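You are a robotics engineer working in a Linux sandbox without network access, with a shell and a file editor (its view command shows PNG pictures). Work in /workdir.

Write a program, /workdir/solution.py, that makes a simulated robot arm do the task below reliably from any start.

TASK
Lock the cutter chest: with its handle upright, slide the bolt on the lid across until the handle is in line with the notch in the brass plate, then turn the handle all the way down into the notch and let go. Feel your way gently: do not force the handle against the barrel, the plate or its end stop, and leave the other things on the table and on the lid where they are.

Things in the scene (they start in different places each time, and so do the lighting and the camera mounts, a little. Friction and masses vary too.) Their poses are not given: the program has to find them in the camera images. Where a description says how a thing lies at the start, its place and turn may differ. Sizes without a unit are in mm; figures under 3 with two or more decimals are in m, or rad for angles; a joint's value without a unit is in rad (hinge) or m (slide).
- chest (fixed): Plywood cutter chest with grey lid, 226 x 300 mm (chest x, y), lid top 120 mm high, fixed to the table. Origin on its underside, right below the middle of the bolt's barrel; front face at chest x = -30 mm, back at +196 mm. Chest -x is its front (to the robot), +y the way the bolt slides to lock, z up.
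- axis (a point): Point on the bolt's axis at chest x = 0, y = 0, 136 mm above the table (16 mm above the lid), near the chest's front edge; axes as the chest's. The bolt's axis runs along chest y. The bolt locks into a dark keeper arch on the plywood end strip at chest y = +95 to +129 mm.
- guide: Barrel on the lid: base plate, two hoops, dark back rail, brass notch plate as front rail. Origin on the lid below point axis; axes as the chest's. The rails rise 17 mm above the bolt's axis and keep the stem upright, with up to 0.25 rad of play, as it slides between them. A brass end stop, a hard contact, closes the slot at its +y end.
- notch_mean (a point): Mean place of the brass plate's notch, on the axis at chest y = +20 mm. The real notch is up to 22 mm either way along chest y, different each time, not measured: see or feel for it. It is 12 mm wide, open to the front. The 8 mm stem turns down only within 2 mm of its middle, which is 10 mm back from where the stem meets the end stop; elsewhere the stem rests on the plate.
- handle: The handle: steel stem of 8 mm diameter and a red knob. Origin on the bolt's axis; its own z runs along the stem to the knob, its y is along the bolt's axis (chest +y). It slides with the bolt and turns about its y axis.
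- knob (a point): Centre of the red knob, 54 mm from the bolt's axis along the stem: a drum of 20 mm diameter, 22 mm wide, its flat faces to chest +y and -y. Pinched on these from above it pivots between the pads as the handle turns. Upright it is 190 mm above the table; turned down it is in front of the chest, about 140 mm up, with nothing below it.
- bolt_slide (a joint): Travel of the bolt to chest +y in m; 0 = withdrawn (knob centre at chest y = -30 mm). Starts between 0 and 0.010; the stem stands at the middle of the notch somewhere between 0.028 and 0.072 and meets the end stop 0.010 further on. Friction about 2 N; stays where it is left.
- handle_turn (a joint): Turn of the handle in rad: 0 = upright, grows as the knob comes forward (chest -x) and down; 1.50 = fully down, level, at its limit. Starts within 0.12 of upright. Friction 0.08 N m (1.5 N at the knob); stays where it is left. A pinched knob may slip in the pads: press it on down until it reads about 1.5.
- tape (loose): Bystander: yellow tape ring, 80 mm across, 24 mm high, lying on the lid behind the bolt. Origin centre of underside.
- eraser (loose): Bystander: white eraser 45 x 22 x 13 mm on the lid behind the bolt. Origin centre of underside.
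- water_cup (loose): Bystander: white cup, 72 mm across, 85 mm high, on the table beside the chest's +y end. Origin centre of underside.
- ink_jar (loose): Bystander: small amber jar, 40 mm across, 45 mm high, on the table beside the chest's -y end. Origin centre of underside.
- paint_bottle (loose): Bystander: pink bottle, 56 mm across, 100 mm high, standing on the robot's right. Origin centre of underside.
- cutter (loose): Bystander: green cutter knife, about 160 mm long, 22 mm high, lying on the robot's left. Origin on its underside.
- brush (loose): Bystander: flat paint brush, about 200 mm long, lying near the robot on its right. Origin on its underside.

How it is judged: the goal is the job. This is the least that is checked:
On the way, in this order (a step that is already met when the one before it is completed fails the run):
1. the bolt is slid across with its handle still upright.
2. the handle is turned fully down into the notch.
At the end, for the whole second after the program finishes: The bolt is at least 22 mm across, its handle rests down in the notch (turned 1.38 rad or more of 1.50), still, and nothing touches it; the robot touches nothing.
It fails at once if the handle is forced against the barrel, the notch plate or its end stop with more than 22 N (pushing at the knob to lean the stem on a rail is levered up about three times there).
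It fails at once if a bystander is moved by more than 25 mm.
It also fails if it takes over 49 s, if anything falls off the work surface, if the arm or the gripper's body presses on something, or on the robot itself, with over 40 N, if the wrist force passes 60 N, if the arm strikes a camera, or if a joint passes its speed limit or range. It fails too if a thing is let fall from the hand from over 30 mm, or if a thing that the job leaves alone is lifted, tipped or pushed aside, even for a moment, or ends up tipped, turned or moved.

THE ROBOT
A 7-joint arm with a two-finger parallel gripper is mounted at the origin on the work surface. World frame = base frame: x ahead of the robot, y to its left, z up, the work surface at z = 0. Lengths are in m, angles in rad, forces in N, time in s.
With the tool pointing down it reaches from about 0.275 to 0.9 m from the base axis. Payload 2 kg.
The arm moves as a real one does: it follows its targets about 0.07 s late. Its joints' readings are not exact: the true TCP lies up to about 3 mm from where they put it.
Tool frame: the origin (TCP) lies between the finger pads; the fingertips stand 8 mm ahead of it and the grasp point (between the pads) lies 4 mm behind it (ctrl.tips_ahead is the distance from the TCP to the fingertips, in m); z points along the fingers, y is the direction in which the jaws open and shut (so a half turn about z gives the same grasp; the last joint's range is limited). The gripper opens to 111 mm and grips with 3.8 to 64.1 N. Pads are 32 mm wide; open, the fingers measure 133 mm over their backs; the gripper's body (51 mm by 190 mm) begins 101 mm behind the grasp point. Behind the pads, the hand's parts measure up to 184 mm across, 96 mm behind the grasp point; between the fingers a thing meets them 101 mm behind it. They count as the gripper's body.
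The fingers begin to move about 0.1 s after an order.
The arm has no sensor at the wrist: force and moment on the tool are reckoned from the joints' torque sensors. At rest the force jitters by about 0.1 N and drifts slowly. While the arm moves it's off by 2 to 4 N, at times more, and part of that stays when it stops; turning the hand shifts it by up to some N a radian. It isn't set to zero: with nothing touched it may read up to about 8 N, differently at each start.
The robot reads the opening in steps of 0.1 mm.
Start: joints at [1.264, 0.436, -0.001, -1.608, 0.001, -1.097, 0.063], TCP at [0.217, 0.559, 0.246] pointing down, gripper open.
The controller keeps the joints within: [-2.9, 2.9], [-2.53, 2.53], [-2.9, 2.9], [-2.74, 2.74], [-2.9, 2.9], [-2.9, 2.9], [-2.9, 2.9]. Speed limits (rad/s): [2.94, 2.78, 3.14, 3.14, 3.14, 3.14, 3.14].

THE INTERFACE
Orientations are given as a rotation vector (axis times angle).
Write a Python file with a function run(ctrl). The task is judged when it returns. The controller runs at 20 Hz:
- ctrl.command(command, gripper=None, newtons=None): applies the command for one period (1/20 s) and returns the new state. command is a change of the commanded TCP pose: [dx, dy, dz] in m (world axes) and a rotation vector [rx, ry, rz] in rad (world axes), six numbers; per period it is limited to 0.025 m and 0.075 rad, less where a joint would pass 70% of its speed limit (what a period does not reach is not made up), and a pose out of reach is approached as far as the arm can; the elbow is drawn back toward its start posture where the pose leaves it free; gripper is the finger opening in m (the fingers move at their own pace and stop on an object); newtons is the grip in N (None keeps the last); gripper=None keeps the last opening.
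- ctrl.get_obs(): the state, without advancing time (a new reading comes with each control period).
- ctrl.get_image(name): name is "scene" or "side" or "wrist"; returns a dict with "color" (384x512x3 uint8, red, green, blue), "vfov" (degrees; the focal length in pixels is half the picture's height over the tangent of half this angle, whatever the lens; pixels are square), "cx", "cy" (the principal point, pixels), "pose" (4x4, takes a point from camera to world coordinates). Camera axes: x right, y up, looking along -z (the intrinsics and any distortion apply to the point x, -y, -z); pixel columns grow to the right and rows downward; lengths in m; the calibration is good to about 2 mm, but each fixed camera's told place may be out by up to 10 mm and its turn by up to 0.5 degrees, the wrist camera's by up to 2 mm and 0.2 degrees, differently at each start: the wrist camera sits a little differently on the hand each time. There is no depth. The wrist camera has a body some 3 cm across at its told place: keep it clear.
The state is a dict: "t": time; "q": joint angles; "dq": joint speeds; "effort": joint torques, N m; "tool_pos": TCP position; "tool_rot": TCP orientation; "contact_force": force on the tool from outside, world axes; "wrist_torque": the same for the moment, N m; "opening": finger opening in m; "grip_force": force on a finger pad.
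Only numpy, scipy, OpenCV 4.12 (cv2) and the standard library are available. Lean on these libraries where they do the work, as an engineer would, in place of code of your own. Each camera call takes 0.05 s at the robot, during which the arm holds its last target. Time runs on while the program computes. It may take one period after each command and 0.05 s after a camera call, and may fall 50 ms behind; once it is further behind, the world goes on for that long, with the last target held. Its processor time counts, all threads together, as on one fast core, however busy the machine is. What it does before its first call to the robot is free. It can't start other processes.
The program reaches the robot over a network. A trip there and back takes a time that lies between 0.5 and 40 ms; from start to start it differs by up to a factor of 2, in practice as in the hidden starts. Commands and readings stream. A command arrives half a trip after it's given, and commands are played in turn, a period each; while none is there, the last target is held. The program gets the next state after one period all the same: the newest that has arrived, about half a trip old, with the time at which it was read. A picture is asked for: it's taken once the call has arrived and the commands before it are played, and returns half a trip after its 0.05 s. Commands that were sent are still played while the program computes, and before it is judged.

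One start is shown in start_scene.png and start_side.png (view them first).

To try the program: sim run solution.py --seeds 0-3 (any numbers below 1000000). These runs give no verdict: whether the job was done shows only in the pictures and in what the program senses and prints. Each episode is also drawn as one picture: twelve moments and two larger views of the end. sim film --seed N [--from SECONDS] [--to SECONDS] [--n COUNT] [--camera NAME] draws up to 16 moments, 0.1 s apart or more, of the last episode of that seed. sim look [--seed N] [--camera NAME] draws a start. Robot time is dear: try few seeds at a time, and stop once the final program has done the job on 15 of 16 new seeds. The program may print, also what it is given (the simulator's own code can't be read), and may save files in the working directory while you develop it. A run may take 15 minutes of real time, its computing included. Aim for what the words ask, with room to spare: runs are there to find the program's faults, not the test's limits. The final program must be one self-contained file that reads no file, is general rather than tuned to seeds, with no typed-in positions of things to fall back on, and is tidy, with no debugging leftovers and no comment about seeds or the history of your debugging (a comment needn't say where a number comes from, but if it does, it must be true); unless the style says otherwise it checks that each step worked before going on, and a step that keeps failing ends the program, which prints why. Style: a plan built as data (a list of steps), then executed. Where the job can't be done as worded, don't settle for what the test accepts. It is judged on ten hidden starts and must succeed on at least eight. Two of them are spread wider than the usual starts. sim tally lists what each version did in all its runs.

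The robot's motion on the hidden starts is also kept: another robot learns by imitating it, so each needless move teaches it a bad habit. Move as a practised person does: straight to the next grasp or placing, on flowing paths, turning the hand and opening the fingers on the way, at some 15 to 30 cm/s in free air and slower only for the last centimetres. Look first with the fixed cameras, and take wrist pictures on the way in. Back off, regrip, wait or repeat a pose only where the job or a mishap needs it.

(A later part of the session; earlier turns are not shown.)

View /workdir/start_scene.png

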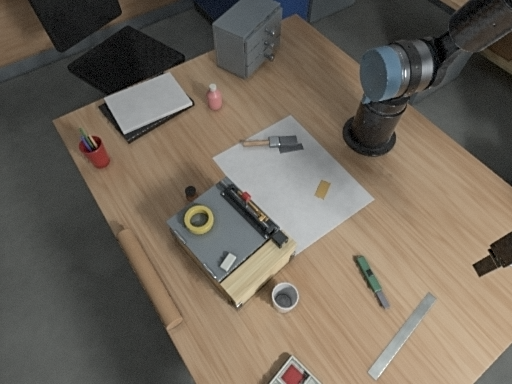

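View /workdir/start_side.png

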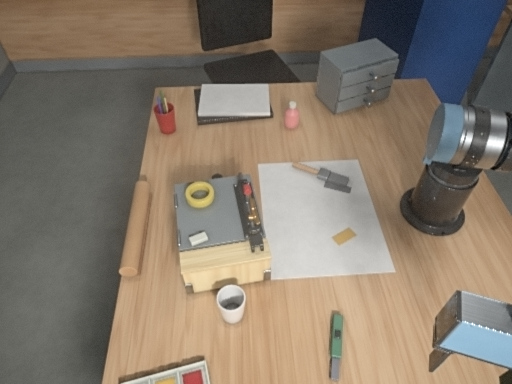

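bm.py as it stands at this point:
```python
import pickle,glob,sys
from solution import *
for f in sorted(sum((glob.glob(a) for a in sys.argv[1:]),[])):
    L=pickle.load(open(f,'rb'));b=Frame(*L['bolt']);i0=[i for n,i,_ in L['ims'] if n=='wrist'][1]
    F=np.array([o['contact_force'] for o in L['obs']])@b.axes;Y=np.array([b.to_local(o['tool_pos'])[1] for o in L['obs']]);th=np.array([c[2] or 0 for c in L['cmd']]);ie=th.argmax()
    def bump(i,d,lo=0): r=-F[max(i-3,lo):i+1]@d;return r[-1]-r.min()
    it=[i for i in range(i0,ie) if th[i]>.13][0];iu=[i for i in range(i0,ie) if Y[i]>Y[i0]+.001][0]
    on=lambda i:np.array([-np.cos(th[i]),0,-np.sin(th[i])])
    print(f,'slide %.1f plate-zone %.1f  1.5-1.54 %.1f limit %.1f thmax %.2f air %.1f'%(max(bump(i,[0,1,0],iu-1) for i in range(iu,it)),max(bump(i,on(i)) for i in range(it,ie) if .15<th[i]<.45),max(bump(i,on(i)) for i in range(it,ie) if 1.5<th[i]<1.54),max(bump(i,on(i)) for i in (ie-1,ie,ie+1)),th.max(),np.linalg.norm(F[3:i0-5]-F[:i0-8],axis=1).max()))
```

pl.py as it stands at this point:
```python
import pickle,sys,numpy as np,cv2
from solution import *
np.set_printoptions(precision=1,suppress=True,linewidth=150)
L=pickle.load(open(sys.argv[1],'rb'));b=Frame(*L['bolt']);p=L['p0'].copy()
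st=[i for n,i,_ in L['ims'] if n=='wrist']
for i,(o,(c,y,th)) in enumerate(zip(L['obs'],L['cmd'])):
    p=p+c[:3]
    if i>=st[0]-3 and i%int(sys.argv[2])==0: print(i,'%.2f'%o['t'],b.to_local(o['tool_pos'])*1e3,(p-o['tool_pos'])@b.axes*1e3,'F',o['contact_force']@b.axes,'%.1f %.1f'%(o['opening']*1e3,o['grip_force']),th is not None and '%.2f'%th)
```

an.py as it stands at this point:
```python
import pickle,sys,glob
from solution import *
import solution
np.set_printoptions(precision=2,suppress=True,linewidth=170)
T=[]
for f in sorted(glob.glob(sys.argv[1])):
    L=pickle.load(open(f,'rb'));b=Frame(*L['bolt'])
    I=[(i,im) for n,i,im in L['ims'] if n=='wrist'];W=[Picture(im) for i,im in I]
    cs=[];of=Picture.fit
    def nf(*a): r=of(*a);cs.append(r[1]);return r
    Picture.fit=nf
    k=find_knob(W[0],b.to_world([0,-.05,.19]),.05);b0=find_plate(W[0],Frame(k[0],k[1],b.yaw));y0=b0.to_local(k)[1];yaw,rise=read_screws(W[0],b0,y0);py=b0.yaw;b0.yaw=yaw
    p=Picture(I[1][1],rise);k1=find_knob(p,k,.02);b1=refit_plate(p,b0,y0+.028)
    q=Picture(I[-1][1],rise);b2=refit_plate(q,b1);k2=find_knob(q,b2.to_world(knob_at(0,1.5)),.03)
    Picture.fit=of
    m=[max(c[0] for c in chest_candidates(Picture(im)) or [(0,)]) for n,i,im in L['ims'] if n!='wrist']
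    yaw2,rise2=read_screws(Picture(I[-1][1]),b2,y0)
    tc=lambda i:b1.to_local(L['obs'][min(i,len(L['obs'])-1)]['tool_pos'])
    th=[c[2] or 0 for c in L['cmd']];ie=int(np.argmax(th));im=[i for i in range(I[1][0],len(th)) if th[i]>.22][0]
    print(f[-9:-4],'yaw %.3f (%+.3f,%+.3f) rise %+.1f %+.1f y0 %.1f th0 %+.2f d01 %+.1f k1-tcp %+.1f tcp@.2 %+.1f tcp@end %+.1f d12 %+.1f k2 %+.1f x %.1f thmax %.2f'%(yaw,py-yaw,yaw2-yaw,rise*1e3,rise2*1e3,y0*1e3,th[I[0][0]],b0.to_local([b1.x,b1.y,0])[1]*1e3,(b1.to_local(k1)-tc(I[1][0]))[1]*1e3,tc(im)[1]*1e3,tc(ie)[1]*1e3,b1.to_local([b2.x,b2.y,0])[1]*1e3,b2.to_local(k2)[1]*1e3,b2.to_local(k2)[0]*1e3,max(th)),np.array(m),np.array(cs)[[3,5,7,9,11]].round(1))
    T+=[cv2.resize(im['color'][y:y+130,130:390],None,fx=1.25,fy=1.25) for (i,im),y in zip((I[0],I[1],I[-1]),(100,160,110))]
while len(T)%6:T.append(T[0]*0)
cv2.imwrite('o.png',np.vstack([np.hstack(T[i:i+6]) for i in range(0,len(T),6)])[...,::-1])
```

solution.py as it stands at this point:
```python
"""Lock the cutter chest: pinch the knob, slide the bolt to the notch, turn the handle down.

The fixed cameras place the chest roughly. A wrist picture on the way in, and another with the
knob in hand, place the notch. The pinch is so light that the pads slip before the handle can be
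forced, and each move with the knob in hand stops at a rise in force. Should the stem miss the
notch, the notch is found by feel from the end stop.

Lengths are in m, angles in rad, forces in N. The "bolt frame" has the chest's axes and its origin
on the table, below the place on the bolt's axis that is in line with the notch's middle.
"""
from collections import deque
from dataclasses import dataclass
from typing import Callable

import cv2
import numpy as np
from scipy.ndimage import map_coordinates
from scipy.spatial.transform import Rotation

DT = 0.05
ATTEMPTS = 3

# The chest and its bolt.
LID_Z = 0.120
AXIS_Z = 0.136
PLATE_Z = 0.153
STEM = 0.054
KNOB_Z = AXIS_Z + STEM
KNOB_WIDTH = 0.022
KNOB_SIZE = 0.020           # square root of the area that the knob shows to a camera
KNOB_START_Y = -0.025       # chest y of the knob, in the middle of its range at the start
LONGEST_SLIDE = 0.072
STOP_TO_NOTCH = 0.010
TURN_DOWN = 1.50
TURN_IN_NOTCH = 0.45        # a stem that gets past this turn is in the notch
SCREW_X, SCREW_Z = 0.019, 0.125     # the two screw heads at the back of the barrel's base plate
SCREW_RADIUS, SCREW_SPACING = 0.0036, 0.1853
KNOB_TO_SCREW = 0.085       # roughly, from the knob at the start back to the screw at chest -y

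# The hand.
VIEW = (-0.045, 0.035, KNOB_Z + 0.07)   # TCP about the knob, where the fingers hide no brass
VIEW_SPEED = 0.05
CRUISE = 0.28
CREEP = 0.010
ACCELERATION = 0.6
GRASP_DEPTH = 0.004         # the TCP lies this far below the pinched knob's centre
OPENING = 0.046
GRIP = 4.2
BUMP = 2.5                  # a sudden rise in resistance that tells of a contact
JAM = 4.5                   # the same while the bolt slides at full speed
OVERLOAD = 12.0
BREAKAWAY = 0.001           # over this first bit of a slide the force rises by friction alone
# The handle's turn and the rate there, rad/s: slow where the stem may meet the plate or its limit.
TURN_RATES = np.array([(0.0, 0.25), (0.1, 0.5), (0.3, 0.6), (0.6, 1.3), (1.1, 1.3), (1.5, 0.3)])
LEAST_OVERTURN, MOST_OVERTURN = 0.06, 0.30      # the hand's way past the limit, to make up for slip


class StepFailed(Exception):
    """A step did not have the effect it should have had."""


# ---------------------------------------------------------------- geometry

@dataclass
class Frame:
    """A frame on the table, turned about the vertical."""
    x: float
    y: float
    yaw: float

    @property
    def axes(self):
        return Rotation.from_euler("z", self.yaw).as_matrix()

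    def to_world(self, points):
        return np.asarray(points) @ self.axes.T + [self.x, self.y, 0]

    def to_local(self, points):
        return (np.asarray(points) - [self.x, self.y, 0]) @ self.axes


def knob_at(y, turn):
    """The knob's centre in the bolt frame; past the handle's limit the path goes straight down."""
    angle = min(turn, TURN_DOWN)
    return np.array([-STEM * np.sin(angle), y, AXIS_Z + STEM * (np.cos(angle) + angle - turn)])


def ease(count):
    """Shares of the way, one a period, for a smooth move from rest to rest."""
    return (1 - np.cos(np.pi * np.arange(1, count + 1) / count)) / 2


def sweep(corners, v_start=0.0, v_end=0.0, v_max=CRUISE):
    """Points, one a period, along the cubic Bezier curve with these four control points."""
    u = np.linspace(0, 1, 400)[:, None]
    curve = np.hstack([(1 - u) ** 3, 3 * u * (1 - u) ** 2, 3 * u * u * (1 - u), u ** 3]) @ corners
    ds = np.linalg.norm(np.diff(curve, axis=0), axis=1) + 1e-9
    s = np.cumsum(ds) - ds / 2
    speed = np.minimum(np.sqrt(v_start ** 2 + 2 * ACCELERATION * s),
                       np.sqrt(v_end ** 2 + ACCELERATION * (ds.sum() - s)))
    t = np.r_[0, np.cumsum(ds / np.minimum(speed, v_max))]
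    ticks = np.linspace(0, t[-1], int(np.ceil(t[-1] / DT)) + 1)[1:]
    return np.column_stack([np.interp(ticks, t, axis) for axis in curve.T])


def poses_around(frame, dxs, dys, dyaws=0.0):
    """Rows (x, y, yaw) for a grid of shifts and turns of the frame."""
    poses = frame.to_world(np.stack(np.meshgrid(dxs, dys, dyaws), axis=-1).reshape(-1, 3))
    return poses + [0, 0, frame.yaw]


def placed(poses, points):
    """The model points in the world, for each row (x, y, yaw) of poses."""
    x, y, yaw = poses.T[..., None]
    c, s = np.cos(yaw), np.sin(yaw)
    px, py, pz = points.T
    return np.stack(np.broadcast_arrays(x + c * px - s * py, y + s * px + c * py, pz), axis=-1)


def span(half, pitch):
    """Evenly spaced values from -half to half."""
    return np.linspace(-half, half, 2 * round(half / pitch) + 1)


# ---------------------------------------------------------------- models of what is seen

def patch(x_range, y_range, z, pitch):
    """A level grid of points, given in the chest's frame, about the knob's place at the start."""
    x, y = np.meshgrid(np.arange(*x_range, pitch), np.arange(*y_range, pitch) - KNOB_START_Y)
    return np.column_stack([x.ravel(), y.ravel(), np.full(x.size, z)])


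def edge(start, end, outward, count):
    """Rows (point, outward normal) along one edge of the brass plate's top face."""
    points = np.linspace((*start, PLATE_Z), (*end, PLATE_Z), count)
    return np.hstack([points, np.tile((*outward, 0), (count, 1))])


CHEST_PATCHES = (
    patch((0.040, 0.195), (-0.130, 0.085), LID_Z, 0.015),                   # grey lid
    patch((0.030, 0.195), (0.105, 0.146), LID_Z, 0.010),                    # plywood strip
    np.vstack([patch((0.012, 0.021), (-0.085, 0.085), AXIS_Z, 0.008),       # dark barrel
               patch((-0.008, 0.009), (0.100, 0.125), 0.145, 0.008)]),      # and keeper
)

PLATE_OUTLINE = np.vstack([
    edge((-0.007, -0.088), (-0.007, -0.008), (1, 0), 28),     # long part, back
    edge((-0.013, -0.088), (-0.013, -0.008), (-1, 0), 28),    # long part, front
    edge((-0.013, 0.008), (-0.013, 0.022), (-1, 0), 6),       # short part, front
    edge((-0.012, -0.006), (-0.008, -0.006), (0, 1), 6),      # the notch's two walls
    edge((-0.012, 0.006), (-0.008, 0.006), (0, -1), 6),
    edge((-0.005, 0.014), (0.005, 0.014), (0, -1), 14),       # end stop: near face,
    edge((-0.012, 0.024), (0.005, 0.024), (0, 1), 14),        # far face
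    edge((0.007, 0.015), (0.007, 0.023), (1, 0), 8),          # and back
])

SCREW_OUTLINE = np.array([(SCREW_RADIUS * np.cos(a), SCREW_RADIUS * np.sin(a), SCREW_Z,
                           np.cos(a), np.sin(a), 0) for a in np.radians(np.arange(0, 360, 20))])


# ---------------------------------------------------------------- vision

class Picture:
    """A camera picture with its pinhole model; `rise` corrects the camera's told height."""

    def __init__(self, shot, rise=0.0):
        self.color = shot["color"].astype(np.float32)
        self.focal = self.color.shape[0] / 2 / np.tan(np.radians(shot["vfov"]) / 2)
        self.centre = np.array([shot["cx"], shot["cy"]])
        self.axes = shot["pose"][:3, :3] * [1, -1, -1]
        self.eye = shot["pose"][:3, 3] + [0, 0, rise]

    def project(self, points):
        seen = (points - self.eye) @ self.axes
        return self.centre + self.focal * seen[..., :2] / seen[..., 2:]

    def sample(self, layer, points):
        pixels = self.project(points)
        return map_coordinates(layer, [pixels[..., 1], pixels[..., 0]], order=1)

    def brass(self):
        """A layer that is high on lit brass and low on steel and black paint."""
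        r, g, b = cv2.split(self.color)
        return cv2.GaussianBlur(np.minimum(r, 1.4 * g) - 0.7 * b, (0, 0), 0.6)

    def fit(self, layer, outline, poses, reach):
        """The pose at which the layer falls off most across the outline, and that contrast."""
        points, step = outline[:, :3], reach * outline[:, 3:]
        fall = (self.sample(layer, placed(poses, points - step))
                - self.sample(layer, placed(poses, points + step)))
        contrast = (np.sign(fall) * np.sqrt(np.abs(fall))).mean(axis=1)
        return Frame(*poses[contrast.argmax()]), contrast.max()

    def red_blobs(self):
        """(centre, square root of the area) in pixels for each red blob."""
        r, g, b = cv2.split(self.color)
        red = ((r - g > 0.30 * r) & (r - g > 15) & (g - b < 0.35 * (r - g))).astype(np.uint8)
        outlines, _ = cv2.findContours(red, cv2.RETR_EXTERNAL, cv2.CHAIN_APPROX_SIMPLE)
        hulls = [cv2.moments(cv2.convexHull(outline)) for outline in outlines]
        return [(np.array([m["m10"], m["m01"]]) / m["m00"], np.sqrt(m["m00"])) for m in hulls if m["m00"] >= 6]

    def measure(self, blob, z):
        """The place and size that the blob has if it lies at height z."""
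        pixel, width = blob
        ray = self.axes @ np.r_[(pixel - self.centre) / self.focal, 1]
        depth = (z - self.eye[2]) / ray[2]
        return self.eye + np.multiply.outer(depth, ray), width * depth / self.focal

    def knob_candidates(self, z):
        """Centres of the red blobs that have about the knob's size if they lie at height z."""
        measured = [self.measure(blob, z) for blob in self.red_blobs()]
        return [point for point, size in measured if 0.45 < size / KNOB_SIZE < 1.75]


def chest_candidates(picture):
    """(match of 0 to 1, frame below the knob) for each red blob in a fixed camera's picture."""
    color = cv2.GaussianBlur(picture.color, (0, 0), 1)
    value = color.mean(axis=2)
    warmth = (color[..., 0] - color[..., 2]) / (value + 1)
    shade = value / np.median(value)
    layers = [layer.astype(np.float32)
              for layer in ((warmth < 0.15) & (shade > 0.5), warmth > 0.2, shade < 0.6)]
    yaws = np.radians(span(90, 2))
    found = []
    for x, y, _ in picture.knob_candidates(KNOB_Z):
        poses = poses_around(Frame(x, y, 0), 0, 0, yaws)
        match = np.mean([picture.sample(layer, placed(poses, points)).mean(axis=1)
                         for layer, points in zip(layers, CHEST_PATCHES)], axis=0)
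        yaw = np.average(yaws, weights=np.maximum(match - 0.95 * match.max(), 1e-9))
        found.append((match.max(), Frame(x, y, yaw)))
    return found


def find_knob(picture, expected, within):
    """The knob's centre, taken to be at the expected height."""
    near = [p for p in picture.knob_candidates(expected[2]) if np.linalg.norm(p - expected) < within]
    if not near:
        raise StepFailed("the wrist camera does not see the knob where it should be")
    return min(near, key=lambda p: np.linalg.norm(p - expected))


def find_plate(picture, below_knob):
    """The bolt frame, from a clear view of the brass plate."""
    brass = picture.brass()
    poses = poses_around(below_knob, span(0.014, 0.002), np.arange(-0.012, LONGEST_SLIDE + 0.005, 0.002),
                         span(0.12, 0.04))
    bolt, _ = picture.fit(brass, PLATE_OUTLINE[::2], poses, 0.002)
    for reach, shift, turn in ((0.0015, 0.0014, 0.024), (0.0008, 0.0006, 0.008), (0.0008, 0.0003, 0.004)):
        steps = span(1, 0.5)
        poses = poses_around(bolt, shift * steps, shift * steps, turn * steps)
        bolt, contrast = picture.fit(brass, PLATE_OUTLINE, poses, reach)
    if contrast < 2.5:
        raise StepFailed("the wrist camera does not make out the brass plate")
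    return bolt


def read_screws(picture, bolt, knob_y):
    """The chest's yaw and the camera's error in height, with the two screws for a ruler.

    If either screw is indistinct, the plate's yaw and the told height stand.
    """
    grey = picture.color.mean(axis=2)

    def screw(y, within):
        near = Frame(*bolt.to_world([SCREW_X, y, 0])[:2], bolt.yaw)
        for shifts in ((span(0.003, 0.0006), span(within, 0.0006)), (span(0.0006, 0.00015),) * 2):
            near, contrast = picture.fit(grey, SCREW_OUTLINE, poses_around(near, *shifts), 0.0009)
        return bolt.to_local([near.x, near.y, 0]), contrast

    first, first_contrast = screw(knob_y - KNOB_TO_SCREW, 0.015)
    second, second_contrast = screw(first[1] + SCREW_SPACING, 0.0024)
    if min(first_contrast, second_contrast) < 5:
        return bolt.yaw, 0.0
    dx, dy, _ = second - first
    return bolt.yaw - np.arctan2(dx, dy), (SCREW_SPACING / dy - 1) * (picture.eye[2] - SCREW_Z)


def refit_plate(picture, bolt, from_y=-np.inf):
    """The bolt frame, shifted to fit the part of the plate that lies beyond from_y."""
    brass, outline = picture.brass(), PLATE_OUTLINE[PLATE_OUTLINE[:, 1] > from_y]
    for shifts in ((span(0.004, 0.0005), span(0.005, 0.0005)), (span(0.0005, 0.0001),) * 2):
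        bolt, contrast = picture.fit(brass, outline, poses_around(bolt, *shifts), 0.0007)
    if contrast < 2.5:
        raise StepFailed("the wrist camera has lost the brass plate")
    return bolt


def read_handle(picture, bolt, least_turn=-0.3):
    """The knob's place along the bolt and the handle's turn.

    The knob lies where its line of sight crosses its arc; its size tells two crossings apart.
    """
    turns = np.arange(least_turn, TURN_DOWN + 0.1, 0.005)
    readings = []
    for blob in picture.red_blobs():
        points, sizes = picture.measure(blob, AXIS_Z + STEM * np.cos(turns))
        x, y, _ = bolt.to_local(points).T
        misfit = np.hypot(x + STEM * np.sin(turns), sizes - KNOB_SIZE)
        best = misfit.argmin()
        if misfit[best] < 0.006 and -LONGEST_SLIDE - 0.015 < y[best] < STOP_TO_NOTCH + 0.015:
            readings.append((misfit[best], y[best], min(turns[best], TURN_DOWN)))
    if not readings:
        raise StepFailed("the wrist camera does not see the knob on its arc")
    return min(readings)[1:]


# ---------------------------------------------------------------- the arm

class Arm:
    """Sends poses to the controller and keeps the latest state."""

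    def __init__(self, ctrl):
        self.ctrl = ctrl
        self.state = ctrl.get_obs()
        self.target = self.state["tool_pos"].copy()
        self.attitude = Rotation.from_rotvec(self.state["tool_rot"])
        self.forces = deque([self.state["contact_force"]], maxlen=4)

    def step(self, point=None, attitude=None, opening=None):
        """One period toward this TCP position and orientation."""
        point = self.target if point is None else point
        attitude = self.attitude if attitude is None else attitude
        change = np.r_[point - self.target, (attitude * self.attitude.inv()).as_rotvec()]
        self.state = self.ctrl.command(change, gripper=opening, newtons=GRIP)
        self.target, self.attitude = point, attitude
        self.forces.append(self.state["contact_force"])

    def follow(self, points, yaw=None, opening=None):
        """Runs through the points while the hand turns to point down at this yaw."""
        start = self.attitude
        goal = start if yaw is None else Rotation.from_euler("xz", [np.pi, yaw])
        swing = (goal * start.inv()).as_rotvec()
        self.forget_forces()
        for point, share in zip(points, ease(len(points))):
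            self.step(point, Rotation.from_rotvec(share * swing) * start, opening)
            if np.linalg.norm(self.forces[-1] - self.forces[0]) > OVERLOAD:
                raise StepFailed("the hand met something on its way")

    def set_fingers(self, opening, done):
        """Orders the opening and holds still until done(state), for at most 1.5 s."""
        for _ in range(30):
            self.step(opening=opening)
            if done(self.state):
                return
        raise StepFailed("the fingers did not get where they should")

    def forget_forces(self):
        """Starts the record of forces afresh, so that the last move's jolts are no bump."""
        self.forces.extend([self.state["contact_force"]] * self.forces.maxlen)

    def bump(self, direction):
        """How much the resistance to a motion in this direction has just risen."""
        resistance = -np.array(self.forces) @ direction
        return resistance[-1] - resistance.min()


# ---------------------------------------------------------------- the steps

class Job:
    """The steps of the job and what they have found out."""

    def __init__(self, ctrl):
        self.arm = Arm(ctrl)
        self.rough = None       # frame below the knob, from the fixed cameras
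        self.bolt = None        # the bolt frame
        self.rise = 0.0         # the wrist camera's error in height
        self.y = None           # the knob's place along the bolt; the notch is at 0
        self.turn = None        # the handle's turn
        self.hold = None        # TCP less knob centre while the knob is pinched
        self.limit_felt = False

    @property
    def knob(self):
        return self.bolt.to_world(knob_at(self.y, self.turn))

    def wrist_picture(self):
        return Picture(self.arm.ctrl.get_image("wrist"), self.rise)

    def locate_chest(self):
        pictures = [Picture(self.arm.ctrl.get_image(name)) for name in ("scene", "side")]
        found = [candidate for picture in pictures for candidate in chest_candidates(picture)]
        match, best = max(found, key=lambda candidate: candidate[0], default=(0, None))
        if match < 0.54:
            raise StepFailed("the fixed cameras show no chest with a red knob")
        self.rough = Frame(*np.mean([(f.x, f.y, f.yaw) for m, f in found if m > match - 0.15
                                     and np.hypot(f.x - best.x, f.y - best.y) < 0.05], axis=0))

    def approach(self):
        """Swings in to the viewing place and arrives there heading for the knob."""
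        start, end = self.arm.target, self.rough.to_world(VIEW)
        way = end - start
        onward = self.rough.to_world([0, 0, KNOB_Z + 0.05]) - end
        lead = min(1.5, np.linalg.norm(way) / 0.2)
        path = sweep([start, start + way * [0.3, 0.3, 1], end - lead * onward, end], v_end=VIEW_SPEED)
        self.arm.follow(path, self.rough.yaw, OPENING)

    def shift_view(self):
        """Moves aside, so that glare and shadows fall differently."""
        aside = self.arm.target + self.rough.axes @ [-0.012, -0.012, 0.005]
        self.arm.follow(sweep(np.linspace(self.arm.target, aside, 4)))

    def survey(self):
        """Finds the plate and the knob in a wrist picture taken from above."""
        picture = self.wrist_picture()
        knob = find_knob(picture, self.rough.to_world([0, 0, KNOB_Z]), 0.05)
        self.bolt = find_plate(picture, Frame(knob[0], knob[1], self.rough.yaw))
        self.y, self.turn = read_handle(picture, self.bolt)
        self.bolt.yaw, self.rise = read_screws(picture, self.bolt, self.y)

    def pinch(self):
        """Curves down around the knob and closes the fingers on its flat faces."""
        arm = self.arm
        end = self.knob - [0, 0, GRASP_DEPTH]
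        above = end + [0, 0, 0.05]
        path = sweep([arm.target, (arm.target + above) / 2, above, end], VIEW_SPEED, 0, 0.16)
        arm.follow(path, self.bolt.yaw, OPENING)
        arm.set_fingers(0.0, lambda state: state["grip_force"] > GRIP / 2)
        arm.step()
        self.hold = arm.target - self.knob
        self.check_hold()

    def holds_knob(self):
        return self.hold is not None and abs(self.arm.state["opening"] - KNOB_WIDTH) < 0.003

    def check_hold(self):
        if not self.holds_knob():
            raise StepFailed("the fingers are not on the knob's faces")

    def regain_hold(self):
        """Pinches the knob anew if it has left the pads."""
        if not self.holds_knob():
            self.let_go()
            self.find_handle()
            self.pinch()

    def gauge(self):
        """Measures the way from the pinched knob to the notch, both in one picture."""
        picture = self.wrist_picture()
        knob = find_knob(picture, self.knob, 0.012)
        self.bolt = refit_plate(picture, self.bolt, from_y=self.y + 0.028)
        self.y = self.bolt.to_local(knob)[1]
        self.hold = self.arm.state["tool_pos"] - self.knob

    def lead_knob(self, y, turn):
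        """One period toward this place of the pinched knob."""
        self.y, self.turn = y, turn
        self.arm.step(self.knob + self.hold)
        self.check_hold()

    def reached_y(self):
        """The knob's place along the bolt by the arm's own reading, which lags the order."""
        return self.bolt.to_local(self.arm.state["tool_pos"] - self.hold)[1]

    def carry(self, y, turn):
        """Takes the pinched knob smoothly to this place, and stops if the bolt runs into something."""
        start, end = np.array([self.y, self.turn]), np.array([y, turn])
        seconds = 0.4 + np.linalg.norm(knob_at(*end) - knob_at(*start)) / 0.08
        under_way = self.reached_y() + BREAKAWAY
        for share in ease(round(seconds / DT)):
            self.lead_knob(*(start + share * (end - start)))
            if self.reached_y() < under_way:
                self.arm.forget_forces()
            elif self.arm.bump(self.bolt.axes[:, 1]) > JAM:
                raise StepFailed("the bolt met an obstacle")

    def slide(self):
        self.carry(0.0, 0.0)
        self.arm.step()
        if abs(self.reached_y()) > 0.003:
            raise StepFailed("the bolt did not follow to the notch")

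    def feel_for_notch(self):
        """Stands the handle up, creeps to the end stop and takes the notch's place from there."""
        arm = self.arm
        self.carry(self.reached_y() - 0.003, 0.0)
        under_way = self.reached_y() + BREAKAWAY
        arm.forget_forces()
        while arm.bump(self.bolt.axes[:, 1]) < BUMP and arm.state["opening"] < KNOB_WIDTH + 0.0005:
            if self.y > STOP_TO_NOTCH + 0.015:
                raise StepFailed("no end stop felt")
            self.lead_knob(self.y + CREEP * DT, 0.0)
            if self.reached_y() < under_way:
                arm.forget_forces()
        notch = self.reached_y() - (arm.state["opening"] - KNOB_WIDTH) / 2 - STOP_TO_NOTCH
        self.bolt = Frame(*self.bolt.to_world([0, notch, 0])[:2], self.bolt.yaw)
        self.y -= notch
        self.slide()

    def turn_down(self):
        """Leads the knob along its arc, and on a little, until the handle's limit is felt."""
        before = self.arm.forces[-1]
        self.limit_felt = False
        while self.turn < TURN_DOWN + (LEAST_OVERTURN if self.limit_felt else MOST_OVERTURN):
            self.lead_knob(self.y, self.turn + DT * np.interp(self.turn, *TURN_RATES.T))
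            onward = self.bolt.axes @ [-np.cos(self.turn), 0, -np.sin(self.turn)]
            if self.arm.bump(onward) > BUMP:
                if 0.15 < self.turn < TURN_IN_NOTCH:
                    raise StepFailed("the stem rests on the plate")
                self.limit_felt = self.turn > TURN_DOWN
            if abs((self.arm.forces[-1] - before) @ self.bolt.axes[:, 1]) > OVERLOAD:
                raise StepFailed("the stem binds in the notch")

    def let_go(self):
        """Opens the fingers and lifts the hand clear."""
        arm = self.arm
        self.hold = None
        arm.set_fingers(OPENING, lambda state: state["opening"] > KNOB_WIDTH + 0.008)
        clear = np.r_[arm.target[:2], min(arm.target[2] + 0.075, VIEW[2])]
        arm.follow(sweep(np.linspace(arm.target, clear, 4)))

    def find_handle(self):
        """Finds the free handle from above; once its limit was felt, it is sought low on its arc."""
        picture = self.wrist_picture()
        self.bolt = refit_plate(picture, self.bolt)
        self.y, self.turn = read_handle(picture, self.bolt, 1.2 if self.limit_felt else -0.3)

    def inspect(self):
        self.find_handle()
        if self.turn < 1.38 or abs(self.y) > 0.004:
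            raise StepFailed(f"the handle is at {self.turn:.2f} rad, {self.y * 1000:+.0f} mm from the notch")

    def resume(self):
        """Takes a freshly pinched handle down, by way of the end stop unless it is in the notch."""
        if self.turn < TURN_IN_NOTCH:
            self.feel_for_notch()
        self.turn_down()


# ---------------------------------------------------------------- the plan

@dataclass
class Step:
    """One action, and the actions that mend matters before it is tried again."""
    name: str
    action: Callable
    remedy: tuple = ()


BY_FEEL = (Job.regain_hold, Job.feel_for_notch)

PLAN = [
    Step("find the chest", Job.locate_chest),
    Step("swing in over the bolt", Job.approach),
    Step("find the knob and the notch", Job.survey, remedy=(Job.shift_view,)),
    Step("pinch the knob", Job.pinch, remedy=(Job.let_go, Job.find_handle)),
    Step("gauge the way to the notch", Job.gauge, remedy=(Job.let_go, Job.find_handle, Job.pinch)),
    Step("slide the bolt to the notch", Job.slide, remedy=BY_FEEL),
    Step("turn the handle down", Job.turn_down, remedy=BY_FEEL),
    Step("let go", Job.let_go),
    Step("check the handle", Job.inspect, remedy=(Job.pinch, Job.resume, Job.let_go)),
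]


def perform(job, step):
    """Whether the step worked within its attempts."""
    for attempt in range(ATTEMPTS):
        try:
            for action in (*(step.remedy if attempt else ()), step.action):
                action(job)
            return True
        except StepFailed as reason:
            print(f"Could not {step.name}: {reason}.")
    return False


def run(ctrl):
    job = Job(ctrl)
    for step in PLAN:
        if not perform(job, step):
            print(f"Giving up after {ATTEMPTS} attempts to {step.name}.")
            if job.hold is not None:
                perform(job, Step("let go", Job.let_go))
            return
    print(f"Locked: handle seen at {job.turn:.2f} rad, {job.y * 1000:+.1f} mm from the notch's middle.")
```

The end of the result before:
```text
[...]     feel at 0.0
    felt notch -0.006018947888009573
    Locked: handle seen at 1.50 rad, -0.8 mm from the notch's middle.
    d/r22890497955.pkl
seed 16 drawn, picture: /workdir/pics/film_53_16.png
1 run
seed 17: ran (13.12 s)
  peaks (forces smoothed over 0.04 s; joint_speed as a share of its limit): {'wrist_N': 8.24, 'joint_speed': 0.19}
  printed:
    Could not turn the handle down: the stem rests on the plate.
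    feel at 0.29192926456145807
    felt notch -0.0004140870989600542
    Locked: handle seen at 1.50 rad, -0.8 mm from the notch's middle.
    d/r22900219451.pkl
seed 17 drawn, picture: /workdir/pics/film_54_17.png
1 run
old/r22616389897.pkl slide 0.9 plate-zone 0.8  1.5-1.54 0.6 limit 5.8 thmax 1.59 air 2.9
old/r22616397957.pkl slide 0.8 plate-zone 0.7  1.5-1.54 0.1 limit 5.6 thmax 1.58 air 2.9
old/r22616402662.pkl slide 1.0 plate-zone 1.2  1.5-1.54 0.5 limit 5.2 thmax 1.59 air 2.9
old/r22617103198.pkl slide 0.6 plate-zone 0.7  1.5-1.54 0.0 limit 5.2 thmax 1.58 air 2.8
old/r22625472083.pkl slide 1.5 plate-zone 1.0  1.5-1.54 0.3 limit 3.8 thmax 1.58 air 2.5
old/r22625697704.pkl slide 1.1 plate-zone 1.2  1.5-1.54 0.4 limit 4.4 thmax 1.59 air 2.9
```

```bash
cd /workdir; mv d/r* old/; python3 - <<'E'
s=open('solution.py').read()
def rep(a,b):
    global s
    assert s.count(a)==1,a
    s=s.replace(a,b)
def between(a,b,new):
    global s
    i=s.index(a);j=s.index(b,i);s=s[:i]+new+s[j:]
between("    def slide(","    def feel_for",'''    def slide(self):
        """Slides the upright handle to the notch and sees that the arm has caught up."""
        self.carry(0.0, 0.0)
        for _ in range(15):
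            self.arm.step()
            if abs(self.reached_y()) < 0.0015:
                return
        raise StepFailed("the bolt did not follow to the notch")

''')
between("    def holds_knob","    def check_hold",'''    def holds_knob(self):
        """Whether the knob is between the pads; a bolt that is held back springs them apart."""
        return self.hold is not None and -0.003 < self.arm.state["opening"] - KNOB_WIDTH < 0.015

''')
rep('''        self.hold = arm.target - self.knob
        self.check_hold()
''','''        if abs(arm.state["opening"] - KNOB_WIDTH) > 0.003:
            raise StepFailed("the fingers did not close on the knob's faces")
        self.hold = arm.target - self.knob
''')
between("    def check_hold","    def regain_hold","")
rep('''        self.check_hold()
''','''        if not self.holds_knob():
            raise StepFailed("the knob has left the pads")
''')
rep('''"""The knob's place along the bolt by the arm's own reading, which lags the order."""
        return self.bolt.to_local(self.arm.state["tool_pos"] - self.hold)[1]''','''"""The knob's place along the bolt by the arm's and the fingers' readings; it lags the order."""
        sprung = (self.arm.state["opening"] - KNOB_WIDTH) / 2
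        return self.bolt.to_local(self.arm.state["tool_pos"] - self.hold)[1] - sprung''')
rep('self.reached_y() - (arm.state["opening"] - KNOB_WIDTH) / 2 - STOP','self.reached_y() - STOP')
rep('''        self.carry(self.reached_y() - 0.003, 0.0)
''','''        self.carry(min(self.y, self.reached_y()) - 0.003, 0.0)
        arm.set_fingers(0.0, lambda state: state["opening"] < KNOB_WIDTH + 0.0003)
''')
rep("def refit_plate(picture, bolt, from_y=-np.inf):","def refit_plate(picture, bolt, within, from_y=-np.inf):")
rep('"""The bolt frame, shifted to fit the part of the plate that lies beyond from_y."""','"""The bolt frame, shifted to fit the part of the plate that lies beyond from_y."""')
rep("span(0.005, 0.0005)), (","span(within, 0.0005)), (")
rep("refit_plate(picture, self.bolt, from_y","refit_plate(picture, self.bolt, 0.005, from_y")
rep("refit_plate(picture, self.bolt)\n","refit_plate(picture, self.bolt, 0.020)\n")
rep("from scipy.ndimage","from scipy.ndimage")
open('solution.py','w').write(s)
E
for e in 0.015:14 -0.006:16; do (cat solution.py; echo "ERR=${e%:*}"; cat inj1.txt wrap.txt) > dev.py; sim run dev.py --seeds ${e#*:}; done; mv d/r* old/
cat solution.py wrap.txt > dev.py; sim run dev.py --seeds 200-207 | grep -v drawn; python3 bm.py 'd/r*'; sed -i 's/refit_plate(p,b0,y0/refit_plate(p,b0,.005,y0/; s/refit_plate(q,b1)/refit_plate(q,b1,.02)/' an.py; python3 an.py 'd/r*'
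```

View /workdir/o.png

```text
seed 14: ran (12.58 s)
  peaks (forces smoothed over 0.04 s; joint_speed as a share of its limit): {'wrist_N': 9.62, 'joint_speed': 0.2}
  printed:
    Could not slide the bolt to the notch: the bolt met an obstacle.
    feel at 0.0028058334845816324
    felt notch -0.0012754097250077812
    Locked: handle seen at 1.49 rad, -1.3 mm from the notch's middle.
    d/r22926086991.pkl
seed 14 drawn, picture: /workdir/pics/film_55_14.png
1 run
seed 16: ran (17.63 s)
  peaks (forces smoothed over 0.04 s; joint_speed as a share of its limit): {'wrist_N': 9.2, 'joint_speed': 0.18}
  printed:
    Could not turn the handle down: the stem rests on the plate.
    feel at 0.29192926456145807
    Could not turn the handle down: the bolt did not follow to the notch.
    feel at 0.0
    felt notch -0.006016494614124601
    Locked: handle seen at 1.50 rad, -0.7 mm from the notch's middle.
    d/r22937343596.pkl
seed 16 drawn, picture: /workdir/pics/film_56_16.png
1 run
seed 200: ran (9.7 s)
  peaks (forces smoothed over 0.04 s; joint_speed as a share of its limit): {'wrist_N': 8.45, 'joint_speed': 0.14}
  printed:
    Locked: handle seen at 1.50 rad, -1.0 mm from the notch's middle.
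    d/r22946453331.pkl
seed 201: ran (9.93 s)
  peaks (forces smoothed over 0.04 s; joint_speed as a share of its limit): {'wrist_N': 8.45, 'joint_speed': 0.2}
  printed:
    Locked: handle seen at 1.50 rad, -0.8 mm from the notch's middle.
    d/r22945919780.pkl
seed 202: ran (10.03 s)
  peaks (forces smoothed over 0.04 s; joint_speed as a share of its limit): {'wrist_N': 7.86, 'joint_speed': 0.19}
  printed:
    Locked: handle seen at 1.50 rad, -0.6 mm from the notch's middle.
    d/r22945798048.pkl
seed 203: ran (10.17 s)
  peaks (forces smoothed over 0.04 s; joint_speed as a share of its limit): {'wrist_N': 7.39, 'joint_speed': 0.21}
  printed:
    Locked: handle seen at 1.50 rad, -0.9 mm from the notch's middle.
    d/r22946983766.pkl
seed 204: ran (10.04 s)
  peaks (forces smoothed over 0.04 s; joint_speed as a share of its limit): {'wrist_N': 8.06, 'joint_speed': 0.2}
  printed:
    Locked: handle seen at 1.50 rad, +0.1 mm from the notch's middle.
    d/r22953187719.pkl
seed 205: ran (10.04 s)
  peaks (forces smoothed over 0.04 s; joint_speed as a share of its limit): {'wrist_N': 8.26, 'joint_speed': 0.16}
  printed:
    Locked: handle seen at 1.48 rad, +0.2 mm from the notch's middle.
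    d/r22953847443.pkl
seed 206: ran (10.38 s)
  peaks (forces smoothed over 0.04 s; joint_speed as a share of its limit): {'wrist_N': 7.14, 'joint_speed': 0.21}
  printed:
    Locked: handle seen at 1.49 rad, -1.2 mm from the notch's middle.
    d/r22954542369.pkl
seed 207: ran (10.39 s)
  peaks (forces smoothed over 0.04 s; joint_speed as a share of its limit): {'wrist_N': 7.98, 'joint_speed': 0.19}
  printed:
    Locked: handle seen at 1.50 rad, +0.1 mm from the notch's middle.
    d/r22954462768.pkl
8 run
d/r22945798048.pkl slide 0.7 plate-zone 0.6  1.5-1.54 0.2 limit 5.0 thmax 1.56 air 3.8
d/r22945919780.pkl slide 0.4 plate-zone 1.1  1.5-1.54 0.2 limit 6.5 thmax 1.58 air 2.5
d/r22946453331.pkl slide 1.0 plate-zone 0.6  1.5-1.54 1.0 limit 6.3 thmax 1.58 air 2.3
d/r22946983766.pkl slide 1.0 plate-zone 0.6  1.5-1.54 0.4 limit 4.8 thmax 1.59 air 2.9
d/r22953187719.pkl slide 0.8 plate-zone 0.9  1.5-1.54 0.4 limit 5.4 thmax 1.58 air 2.2
d/r22953847443.pkl slide 0.7 plate-zone 0.3  1.5-1.54 0.4 limit 5.8 thmax 1.59 air 2.3
d/r22954462768.pkl slide 1.3 plate-zone 0.6  1.5-1.54 0.1 limit 5.8 thmax 1.56 air 2.8
d/r22954542369.pkl slide 0.8 plate-zone 0.8  1.5-1.54 0.0 limit 4.6 thmax 1.59 air 2.3
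98048 yaw -0.430 (-0.002,+0.001) rise +0.8 +0.7 y0 -33.3 th0 +0.11 d01 -1.1 k1-tcp +0.2 tcp@.2 +0.9 tcp@end -0.0 d12 +0.7 k2 -0.4 x -53.7 thmax 1.56 [0.81 0.83] [4.4 7.6 5.2 6.3 4.9]
19780 yaw 0.237 (-0.002,-0.001) rise +0.3 +1.1 y0 -33.0 th0 -0.00 d01 -1.0 k1-tcp -0.2 tcp@.2 +0.4 tcp@end -0.0 d12 +0.8 k2 -0.7 x -53.6 thmax 1.58 [0.88 0.81] [4.5 8.7 8.8 6.3 5.9]
53331 yaw -0.200 (+0.005,+0.002) rise +1.6 +1.5 y0 -59.6 th0 +0.05 d01 -1.1 k1-tcp +0.0 tcp@.2 +0.3 tcp@end +0.0 d12 +0.9 k2 -0.8 x -53.7 thmax 1.58 [0.89 0.81] [4.7 8.3 9.1 5.9 5.9]
83766 yaw -0.306 (+0.002,-0.001) rise +1.3 +2.8 y0 -45.8 th0 +0.06 d01 -1.4 k1-tcp -0.7 tcp@.2 +1.4 tcp@end +0.9 d12 +1.1 k2 -0.8 x -54.0 thmax 1.59 [0.87 0.83] [4.6 7.4 6.7 5.8 5.1]
87719 yaw -0.190 (+0.000,+0.002) rise +0.8 +1.5 y0 -47.7 th0 +0.12 d01 -1.2 k1-tcp -0.1 tcp@.2 +1.1 tcp@end +0.3 d12 +0.7 k2 +0.2 x -54.1 thmax 1.58 [0.88 0.88] [4.3 7.2 7.6 6.1 4.6]
47443 yaw -0.359 (+0.006,-0.001) rise -0.8 -0.2 y0 -53.1 th0 +0.06 d01 -1.3 k1-tcp +0.4 tcp@.2 -0.4 tcp@end -0.2 d12 +0.7 k2 +0.2 x -54.2 thmax 1.59 [0.92 0.81] [4.3 7.7 7.  5.5 5.4]
62768 yaw -0.259 (+0.001,-0.001) rise +0.5 +0.7 y0 -57.7 th0 +0.09 d01 -1.2 k1-tcp +0.7 tcp@.2 +0.4 tcp@end -0.3 d12 +0.7 k2 +0.2 x -53.5 thmax 1.56 [0.83 0.75] [4.  8.3 7.4 5.7 4.9]
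42369 yaw -0.041 (-0.001,-0.002) rise +1.1 +0.7 y0 -42.2 th0 +0.01 d01 -1.1 k1-tcp -0.0 tcp@.2 +0.3 tcp@end -0.1 d12 +1.0 k2 -1.2 x -54.4 thmax 1.59 [0.86 0.81] [3.7 7.2 5.7 5.6 5.4]
```

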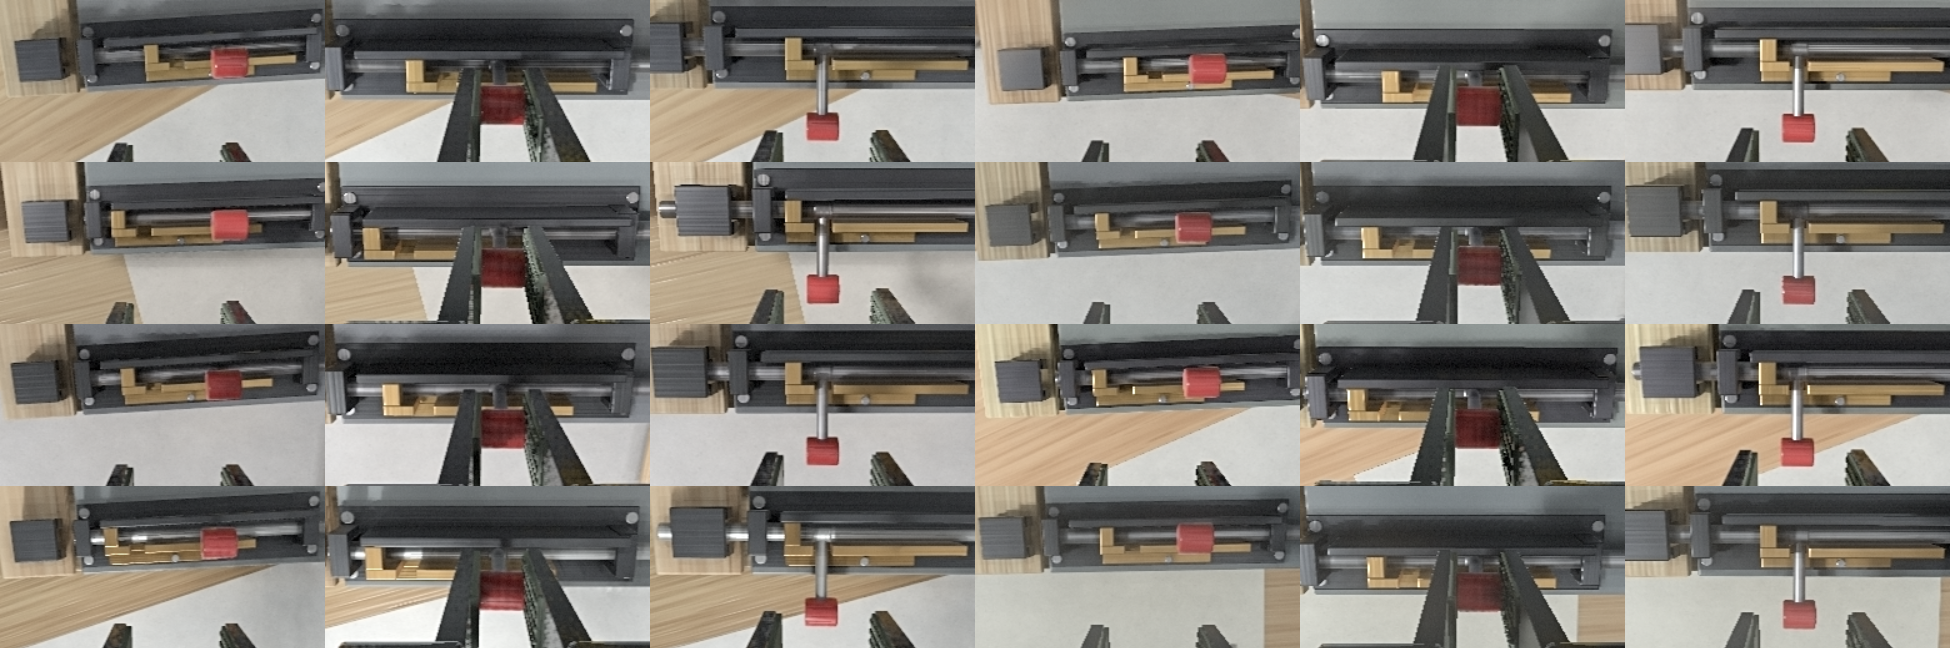

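```bash
cd /workdir; python3 pl.py old/r22937343596.pkl 1 | cut -c1-120 | awk '$1>112 && $1<260 && ($1<165 || $1%3==0)'
```

```text
113 5.96 [ -6.   -5.1 185.2] [-2.4 -1.1 -0.4] F [2.3 3.7 2.9] 22.0 4.2 0.15
114 6.01 [ -7.4  -5.2 185. ] [-2.4 -0.9 -0.5] F [2.4 4.  2.3] 22.0 4.2 0.18
115 6.06 [ -8.9  -5.4 184.8] [-2.3 -0.7 -0.5] F [2.5 4.2 2.4] 22.0 4.2 0.21
116 6.11 [-10.3  -5.6 184.5] [-2.3 -0.6 -0.6] F [2.4 4.3 2.6] 22.0 4.2 0.23
117 6.16 [-11.3  -5.6 184.3] [-2.8 -0.6 -0.7] F [4.  4.8 3.4] 22.0 4.2 0.26
118 6.21 [-11.9  -5.6 184.2] [-3.8 -0.6 -1.1] F [5.6 4.8 2.9] 22.0 4.2 0.29
119 6.26 [-12.4  -5.5 184.1] [-3.  -0.7 -0.9] F [7.1 4.8 2.9] 22.0 4.2 0.29
120 6.31 [-13.   -5.4 184. ] [-1.7 -1.  -0.6] F [ 6.8  5.  -1.4] 22.0 4.2 0.27
121 6.36 [-13.1  -5.2 184. ] [-0.3 -1.4 -0.3] F [5.2 5.2 0.1] 22.0 4.2 0.25
122 6.41 [-13.1  -5.1 184.1] [ 1.3 -1.8  0. ] F [ 4.   4.9 -4.8] 22.0 4.2 0.22
123 6.46 [-13.1  -5.2 184.2] [ 3.1 -2.1  0.3] F [ 2.3  5.6 -5.8] 22.0 4.2 0.18
124 6.51 [-12.7  -5.2 184.2] [ 4.7 -2.5  0.6] F [-0.3  6.8 -3.2] 22.0 4.2 0.15
125 6.56 [-11.9  -5.4 184.5] [ 5.9 -2.7  0.6] F [-2.6  7.4 -0.6] 22.0 4.2 0.11
126 6.61 [-10.1  -6.3 184.8] [ 6.  -2.1  0.4] F [-4.3  5.1  0.5] 22.0 4.2 0.07
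127 6.66 [ -7.9  -7.7 185.2] [ 5.5 -1.   0.1] F [-4.6  4.   1.4] 22.0 4.2 0.04
128 6.71 [ -5.5  -8.8 185.5] [ 4.3 -0.1 -0.1] F [-4.   3.7  2.5] 22.0 4.2 0.02
129 6.76 [ -3.3  -9.5 185.6] [ 2.9  0.4 -0.2] F [-4.1  3.3  3.5] 22.0 4.2 0.00
130 6.81 [ -1.6  -9.8 185.6] [ 1.5  0.7 -0.2] F [-4.2  3.4  4.8] 22.0 4.2 0.00
131 6.86 [ -0.6  -9.9 185.5] [ 0.5  0.8 -0.1] F [-4.4  3.2  5.4] 22.0 4.2 0.00
132 6.91 [ -0.3  -9.9 185.5] [ 0.1  1.3 -0.1] F [-4.6  2.9  5.9] 22.0 4.2 0.00
133 6.96 [ -0.1  -9.9 185.5] [-0.   1.7 -0.1] F [-4.5  2.   7.3] 22.0 4.2 0.00
134 7.01 [  0.   -9.9 185.5] [-0.2  2.2 -0.1] F [-4.3  0.3  7. ] 22.1 4.2 0.00
135 7.06 [  0.1  -9.8 185.5] [-0.2  2.6 -0.1] F [-4.2 -0.9  6.6] 22.1 4.2 0.00
136 7.11 [  0.1  -9.3 185.5] [-0.2  2.7 -0.1] F [-3.7 -1.1  7. ] 22.1 4.2 0.00
137 7.16 [  0.1  -8.6 185.5] [-0.2  2.5 -0.1] F [-3.3 -1.1  6.5] 22.1 4.2 0.00
138 7.21 [  0.1  -7.9 185.5] [-0.3  2.2 -0.1] F [-3.4 -1.2  6.4] 22.1 4.2 0.00
139 7.26 [  0.1  -7.2 185.5] [-0.3  2.  -0.1] F [-3.  -1.5  6.1] 22.0 4.2 0.00
140 7.31 [  0.1  -6.5 185.5] [-0.3  1.8 -0.1] F [-2.7 -1.5  5.6] 22.0 4.2 0.00
141 7.36 [  0.1  -5.9 185.5] [-0.3  1.7 -0.1] F [-2.8 -1.5  5.6] 22.0 4.2 0.00
142 7.41 [  0.1  -5.3 185.5] [-0.3  1.7 -0.1] F [-2.9 -1.2  5.3] 22.0 4.2 0.00
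143 7.46 [  0.1  -4.8 185.5] [-0.3  1.6 -0.1] F [-2.7 -1.1  5.7] 22.0 4.2 0.00
144 7.51 [  0.1  -4.3 185.5] [-0.3  1.7 -0.1] F [-2.5 -1.   5.8] 22.0 4.2 0.00
145 7.56 [  0.1  -3.8 185.5] [-0.3  1.6 -0.1] F [-2.5 -1.5  5.6] 22.0 4.2 0.00
146 7.61 [  0.1  -3.2 185.5] [-0.3  1.5 -0.1] F [-2.3 -1.7  5.9] 22.0 4.2 0.00
147 7.66 [  0.1  -2.6 185.5] [-0.3  1.4 -0.1] F [-2.4 -1.3  5.6] 22.0 4.2 0.00
148 7.71 [  0.2  -1.9 185.5] [-0.3  1.2 -0.1] F [-2.2 -1.4  5.7] 22.0 4.2 0.00
149 7.76 [  0.2  -1.3 185.5] [-0.3  1.1 -0.1] F [-2.1 -1.3  5.8] 22.0 4.2 0.00
150 7.81 [  0.2  -0.6 185.5] [-0.3  1.  -0.1] F [-2.  -1.5  5.7] 22.0 4.2 0.00
151 7.86 [  0.2  -0.1 185.5] [-0.3  0.9 -0.1] F [-1.8 -1.8  5.8] 22.0 4.2 0.00
152 7.91 [  0.2   0.5 185.5] [-0.3  0.8 -0.1] F [-1.3 -1.4  5.7] 22.0 4.2 0.00
153 7.96 [  0.2   1.  185.5] [-0.3  0.8 -0.1] F [-1.2 -1.4  5.8] 22.0 4.2 0.00
154 8.01 [  0.2   1.5 185.5] [-0.3  0.8 -0.1] F [-1.2 -1.4  6. ] 22.0 4.2 0.00
155 8.06 [  0.2   2.1 185.5] [-0.3  0.8 -0.1] F [-1.4 -1.5  5.8] 22.0 4.2 0.00
156 8.11 [  0.2   2.6 185.5] [-0.3  0.8 -0.1] F [-1.  -1.5  5.6] 22.0 4.2 0.00
157 8.16 [  0.2   3.1 185.5] [-0.3  0.8 -0.1] F [-1.2 -1.5  5.6] 22.0 4.2 0.00
158 8.21 [  0.2   3.6 185.5] [-0.3  0.8 -0.1] F [-1.  -1.5  5.7] 22.0 4.2 0.00
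159 8.26 [  0.2   4.1 185.5] [-0.3  0.8 -0.1] F [-0.7 -1.3  5.8] 22.0 4.2 0.00
160 8.31 [  0.2   4.6 185.5] [-0.3  0.8 -0.1] F [-0.7 -0.9  5.7] 22.0 4.2 0.00
161 8.36 [  0.2   5.1 185.5] [-0.3  0.8 -0.1] F [-0.7 -1.1  6. ] 22.0 4.2 0.00
162 8.41 [  0.2   5.6 185.5] [-0.3  0.8 -0.1] F [-0.8 -1.2  5.9] 22.0 4.2 0.00
163 8.46 [  0.2   6.1 185.5] [-0.3  0.8 -0.1] F [-1.1 -0.8  5.4] 22.0 4.2 0.00
164 8.51 [  0.2   6.6 185.5] [-0.4  0.8 -0.1] F [-0.9 -0.9  5.7] 22.0 4.2 0.00
165 8.56 [  0.2   7.1 185.5] [-0.4  0.8 -0.1] F [-0.7 -0.7  5.6] 22.0 4.2 0.00
168 8.71 [  0.2   8.6 185.5] [-0.3  0.8 -0.1] F [-1.1 -0.6  5.7] 22.0 4.2 0.00
171 8.86 [  0.1   9.  185.5] [-0.3  1.8 -0.1] F [-0.1 -4.1  5. ] 22.0 4.2 0.00
174 9.01 [  0.1   9.1 185.5] [-0.2 -0.3 -0.1] F [ 0.  -5.1  4.6] 22.1 4.2 0.00
177 9.16 [  0.1   8.9 185.4] [-0.3 -4.7 -0. ] F [-1.9  3.9  9.6] 22.0 4.2 0.00
180 9.31 [  0.1   5.3 185.4] [-0.2 -5.3 -0. ] F [-1.3  4.3 10.4] 22.0 4.2 0.00
183 9.46 [  0.1   2.1 185.4] [-0.2 -3.   0. ] F [-1.1  4.4 10.7] 22.0 4.2 0.00
186 9.61 [  0.1   1.9 185.4] [-0.2 -2.9 -0. ] F [-2.2  3.4  8.4] 22.0 4.2 0.00
189 9.76 [  0.1   1.9 185.4] [-0.2 -2.9 -0. ] F [-2.4  3.5  8.7] 22.0 4.2 0.00
192 9.91 [  0.1   1.9 185.4] [-0.2 -2.9 -0. ] F [-2.1  3.3  8.3] 22.0 4.2 0.00
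195 10.06 [  0.1   1.9 185.4] [-0.2 -2.9 -0. ] F [-2.   3.3  8.3] 22.0 4.2 0.00
198 10.21 [  0.1   1.9 185.4] [-0.2 -3.  -0. ] F [-1.9  3.2  8.1] 22.0 4.2 0.00
201 10.36 [  0.1   1.9 185.4] [-0.2 -4.  -0. ] F [-2.5  4.7  8.7] 22.0 4.2 0.00
204 10.51 [  0.1   0.8 185.4] [-0.2 -4.3 -0. ] F [-2.5  5.   8.9] 22.0 4.2 0.00
207 10.66 [  0.1  -0.6 185.4] [-0.2 -3.4 -0. ] F [-2.6  4.8  9.1] 22.0 4.2 0.00
210 10.81 [  0.   -0.7 185.4] [-0.2 -1.8 -0. ] F [-1.7  3.7  8.1] 22.0 4.2 0.00
213 10.96 [  0.   -0.6 185.4] [-0.2 -0.3 -0. ] F [-0.6  2.1  6.8] 22.0 4.2 0.00
216 11.11 [  0.   -0.4 185.4] [-0.2  1.  -0. ] F [-0.5  0.7  6.1] 22.0 4.2 0.00
219 11.26 [  0.    1.1 185.4] [-0.2  1.  -0. ] F [0.2 0.4 6.2] 22.0 4.2 0.00
222 11.41 [  0.    2.8 185.4] [-0.2  0.8 -0. ] F [0.6 0.3 5.7] 22.0 4.2 0.00
225 11.56 [  0.    4.3 185.4] [-0.2  0.8 -0. ] F [0.4 0.  5.9] 22.0 4.2 0.00
228 11.71 [  0.    5.8 185.4] [-0.2  0.8 -0. ] F [ 0.4 -0.1  5.4] 22.0 4.2 0.00
231 11.86 [  0.    7.3 185.4] [-0.2  0.8 -0. ] F [ 0.7 -0.6  5.4] 22.0 4.2 0.00
234 12.01 [  0.    8.8 185.4] [-0.2  0.8 -0. ] F [ 0.6 -0.3  5.2] 22.0 4.2 0.00
237 12.16 [ -0.1   9.1 185.4] [-0.1  1.3 -0. ] F [ 0.8 -4.3  4.1] 22.1 4.2 0.00
240 12.31 [ -0.1   9.  185.4] [-0.1 -1.8 -0. ] F [0.2 0.2 5.5] 22.1 4.2 0.00
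243 12.46 [ -0.1   8.  185.3] [-0.1 -5.6  0.1] F [-0.5  4.8  9.8] 22.0 4.2 0.00
246 12.61 [ -0.1   3.5 185.4] [-0.  -4.2  0. ] F [0.  5.  6.8] 22.0 4.2 0.00
249 12.76 [ -0.2   1.3 185.4] [ 0.1 -2.3  0. ] F [0.2 4.3 5.7] 22.0 4.2 0.00
252 12.91 [ -0.2   1.  185.4] [ 0.1 -1.9 -0. ] F [0.1 4.8 4.4] 22.0 4.2 0.00
255 13.06 [ -0.2   0.1 185.4] [-0.6 -1.1 -0. ] F [0.5 4.6 1.8] 22.0 4.2 0.01
258 13.21 [ -0.9  -0.3 185.3] [-2.5 -0.6  0. ] F [1.3 4.3 7.4] 22.0 4.2 0.06
```

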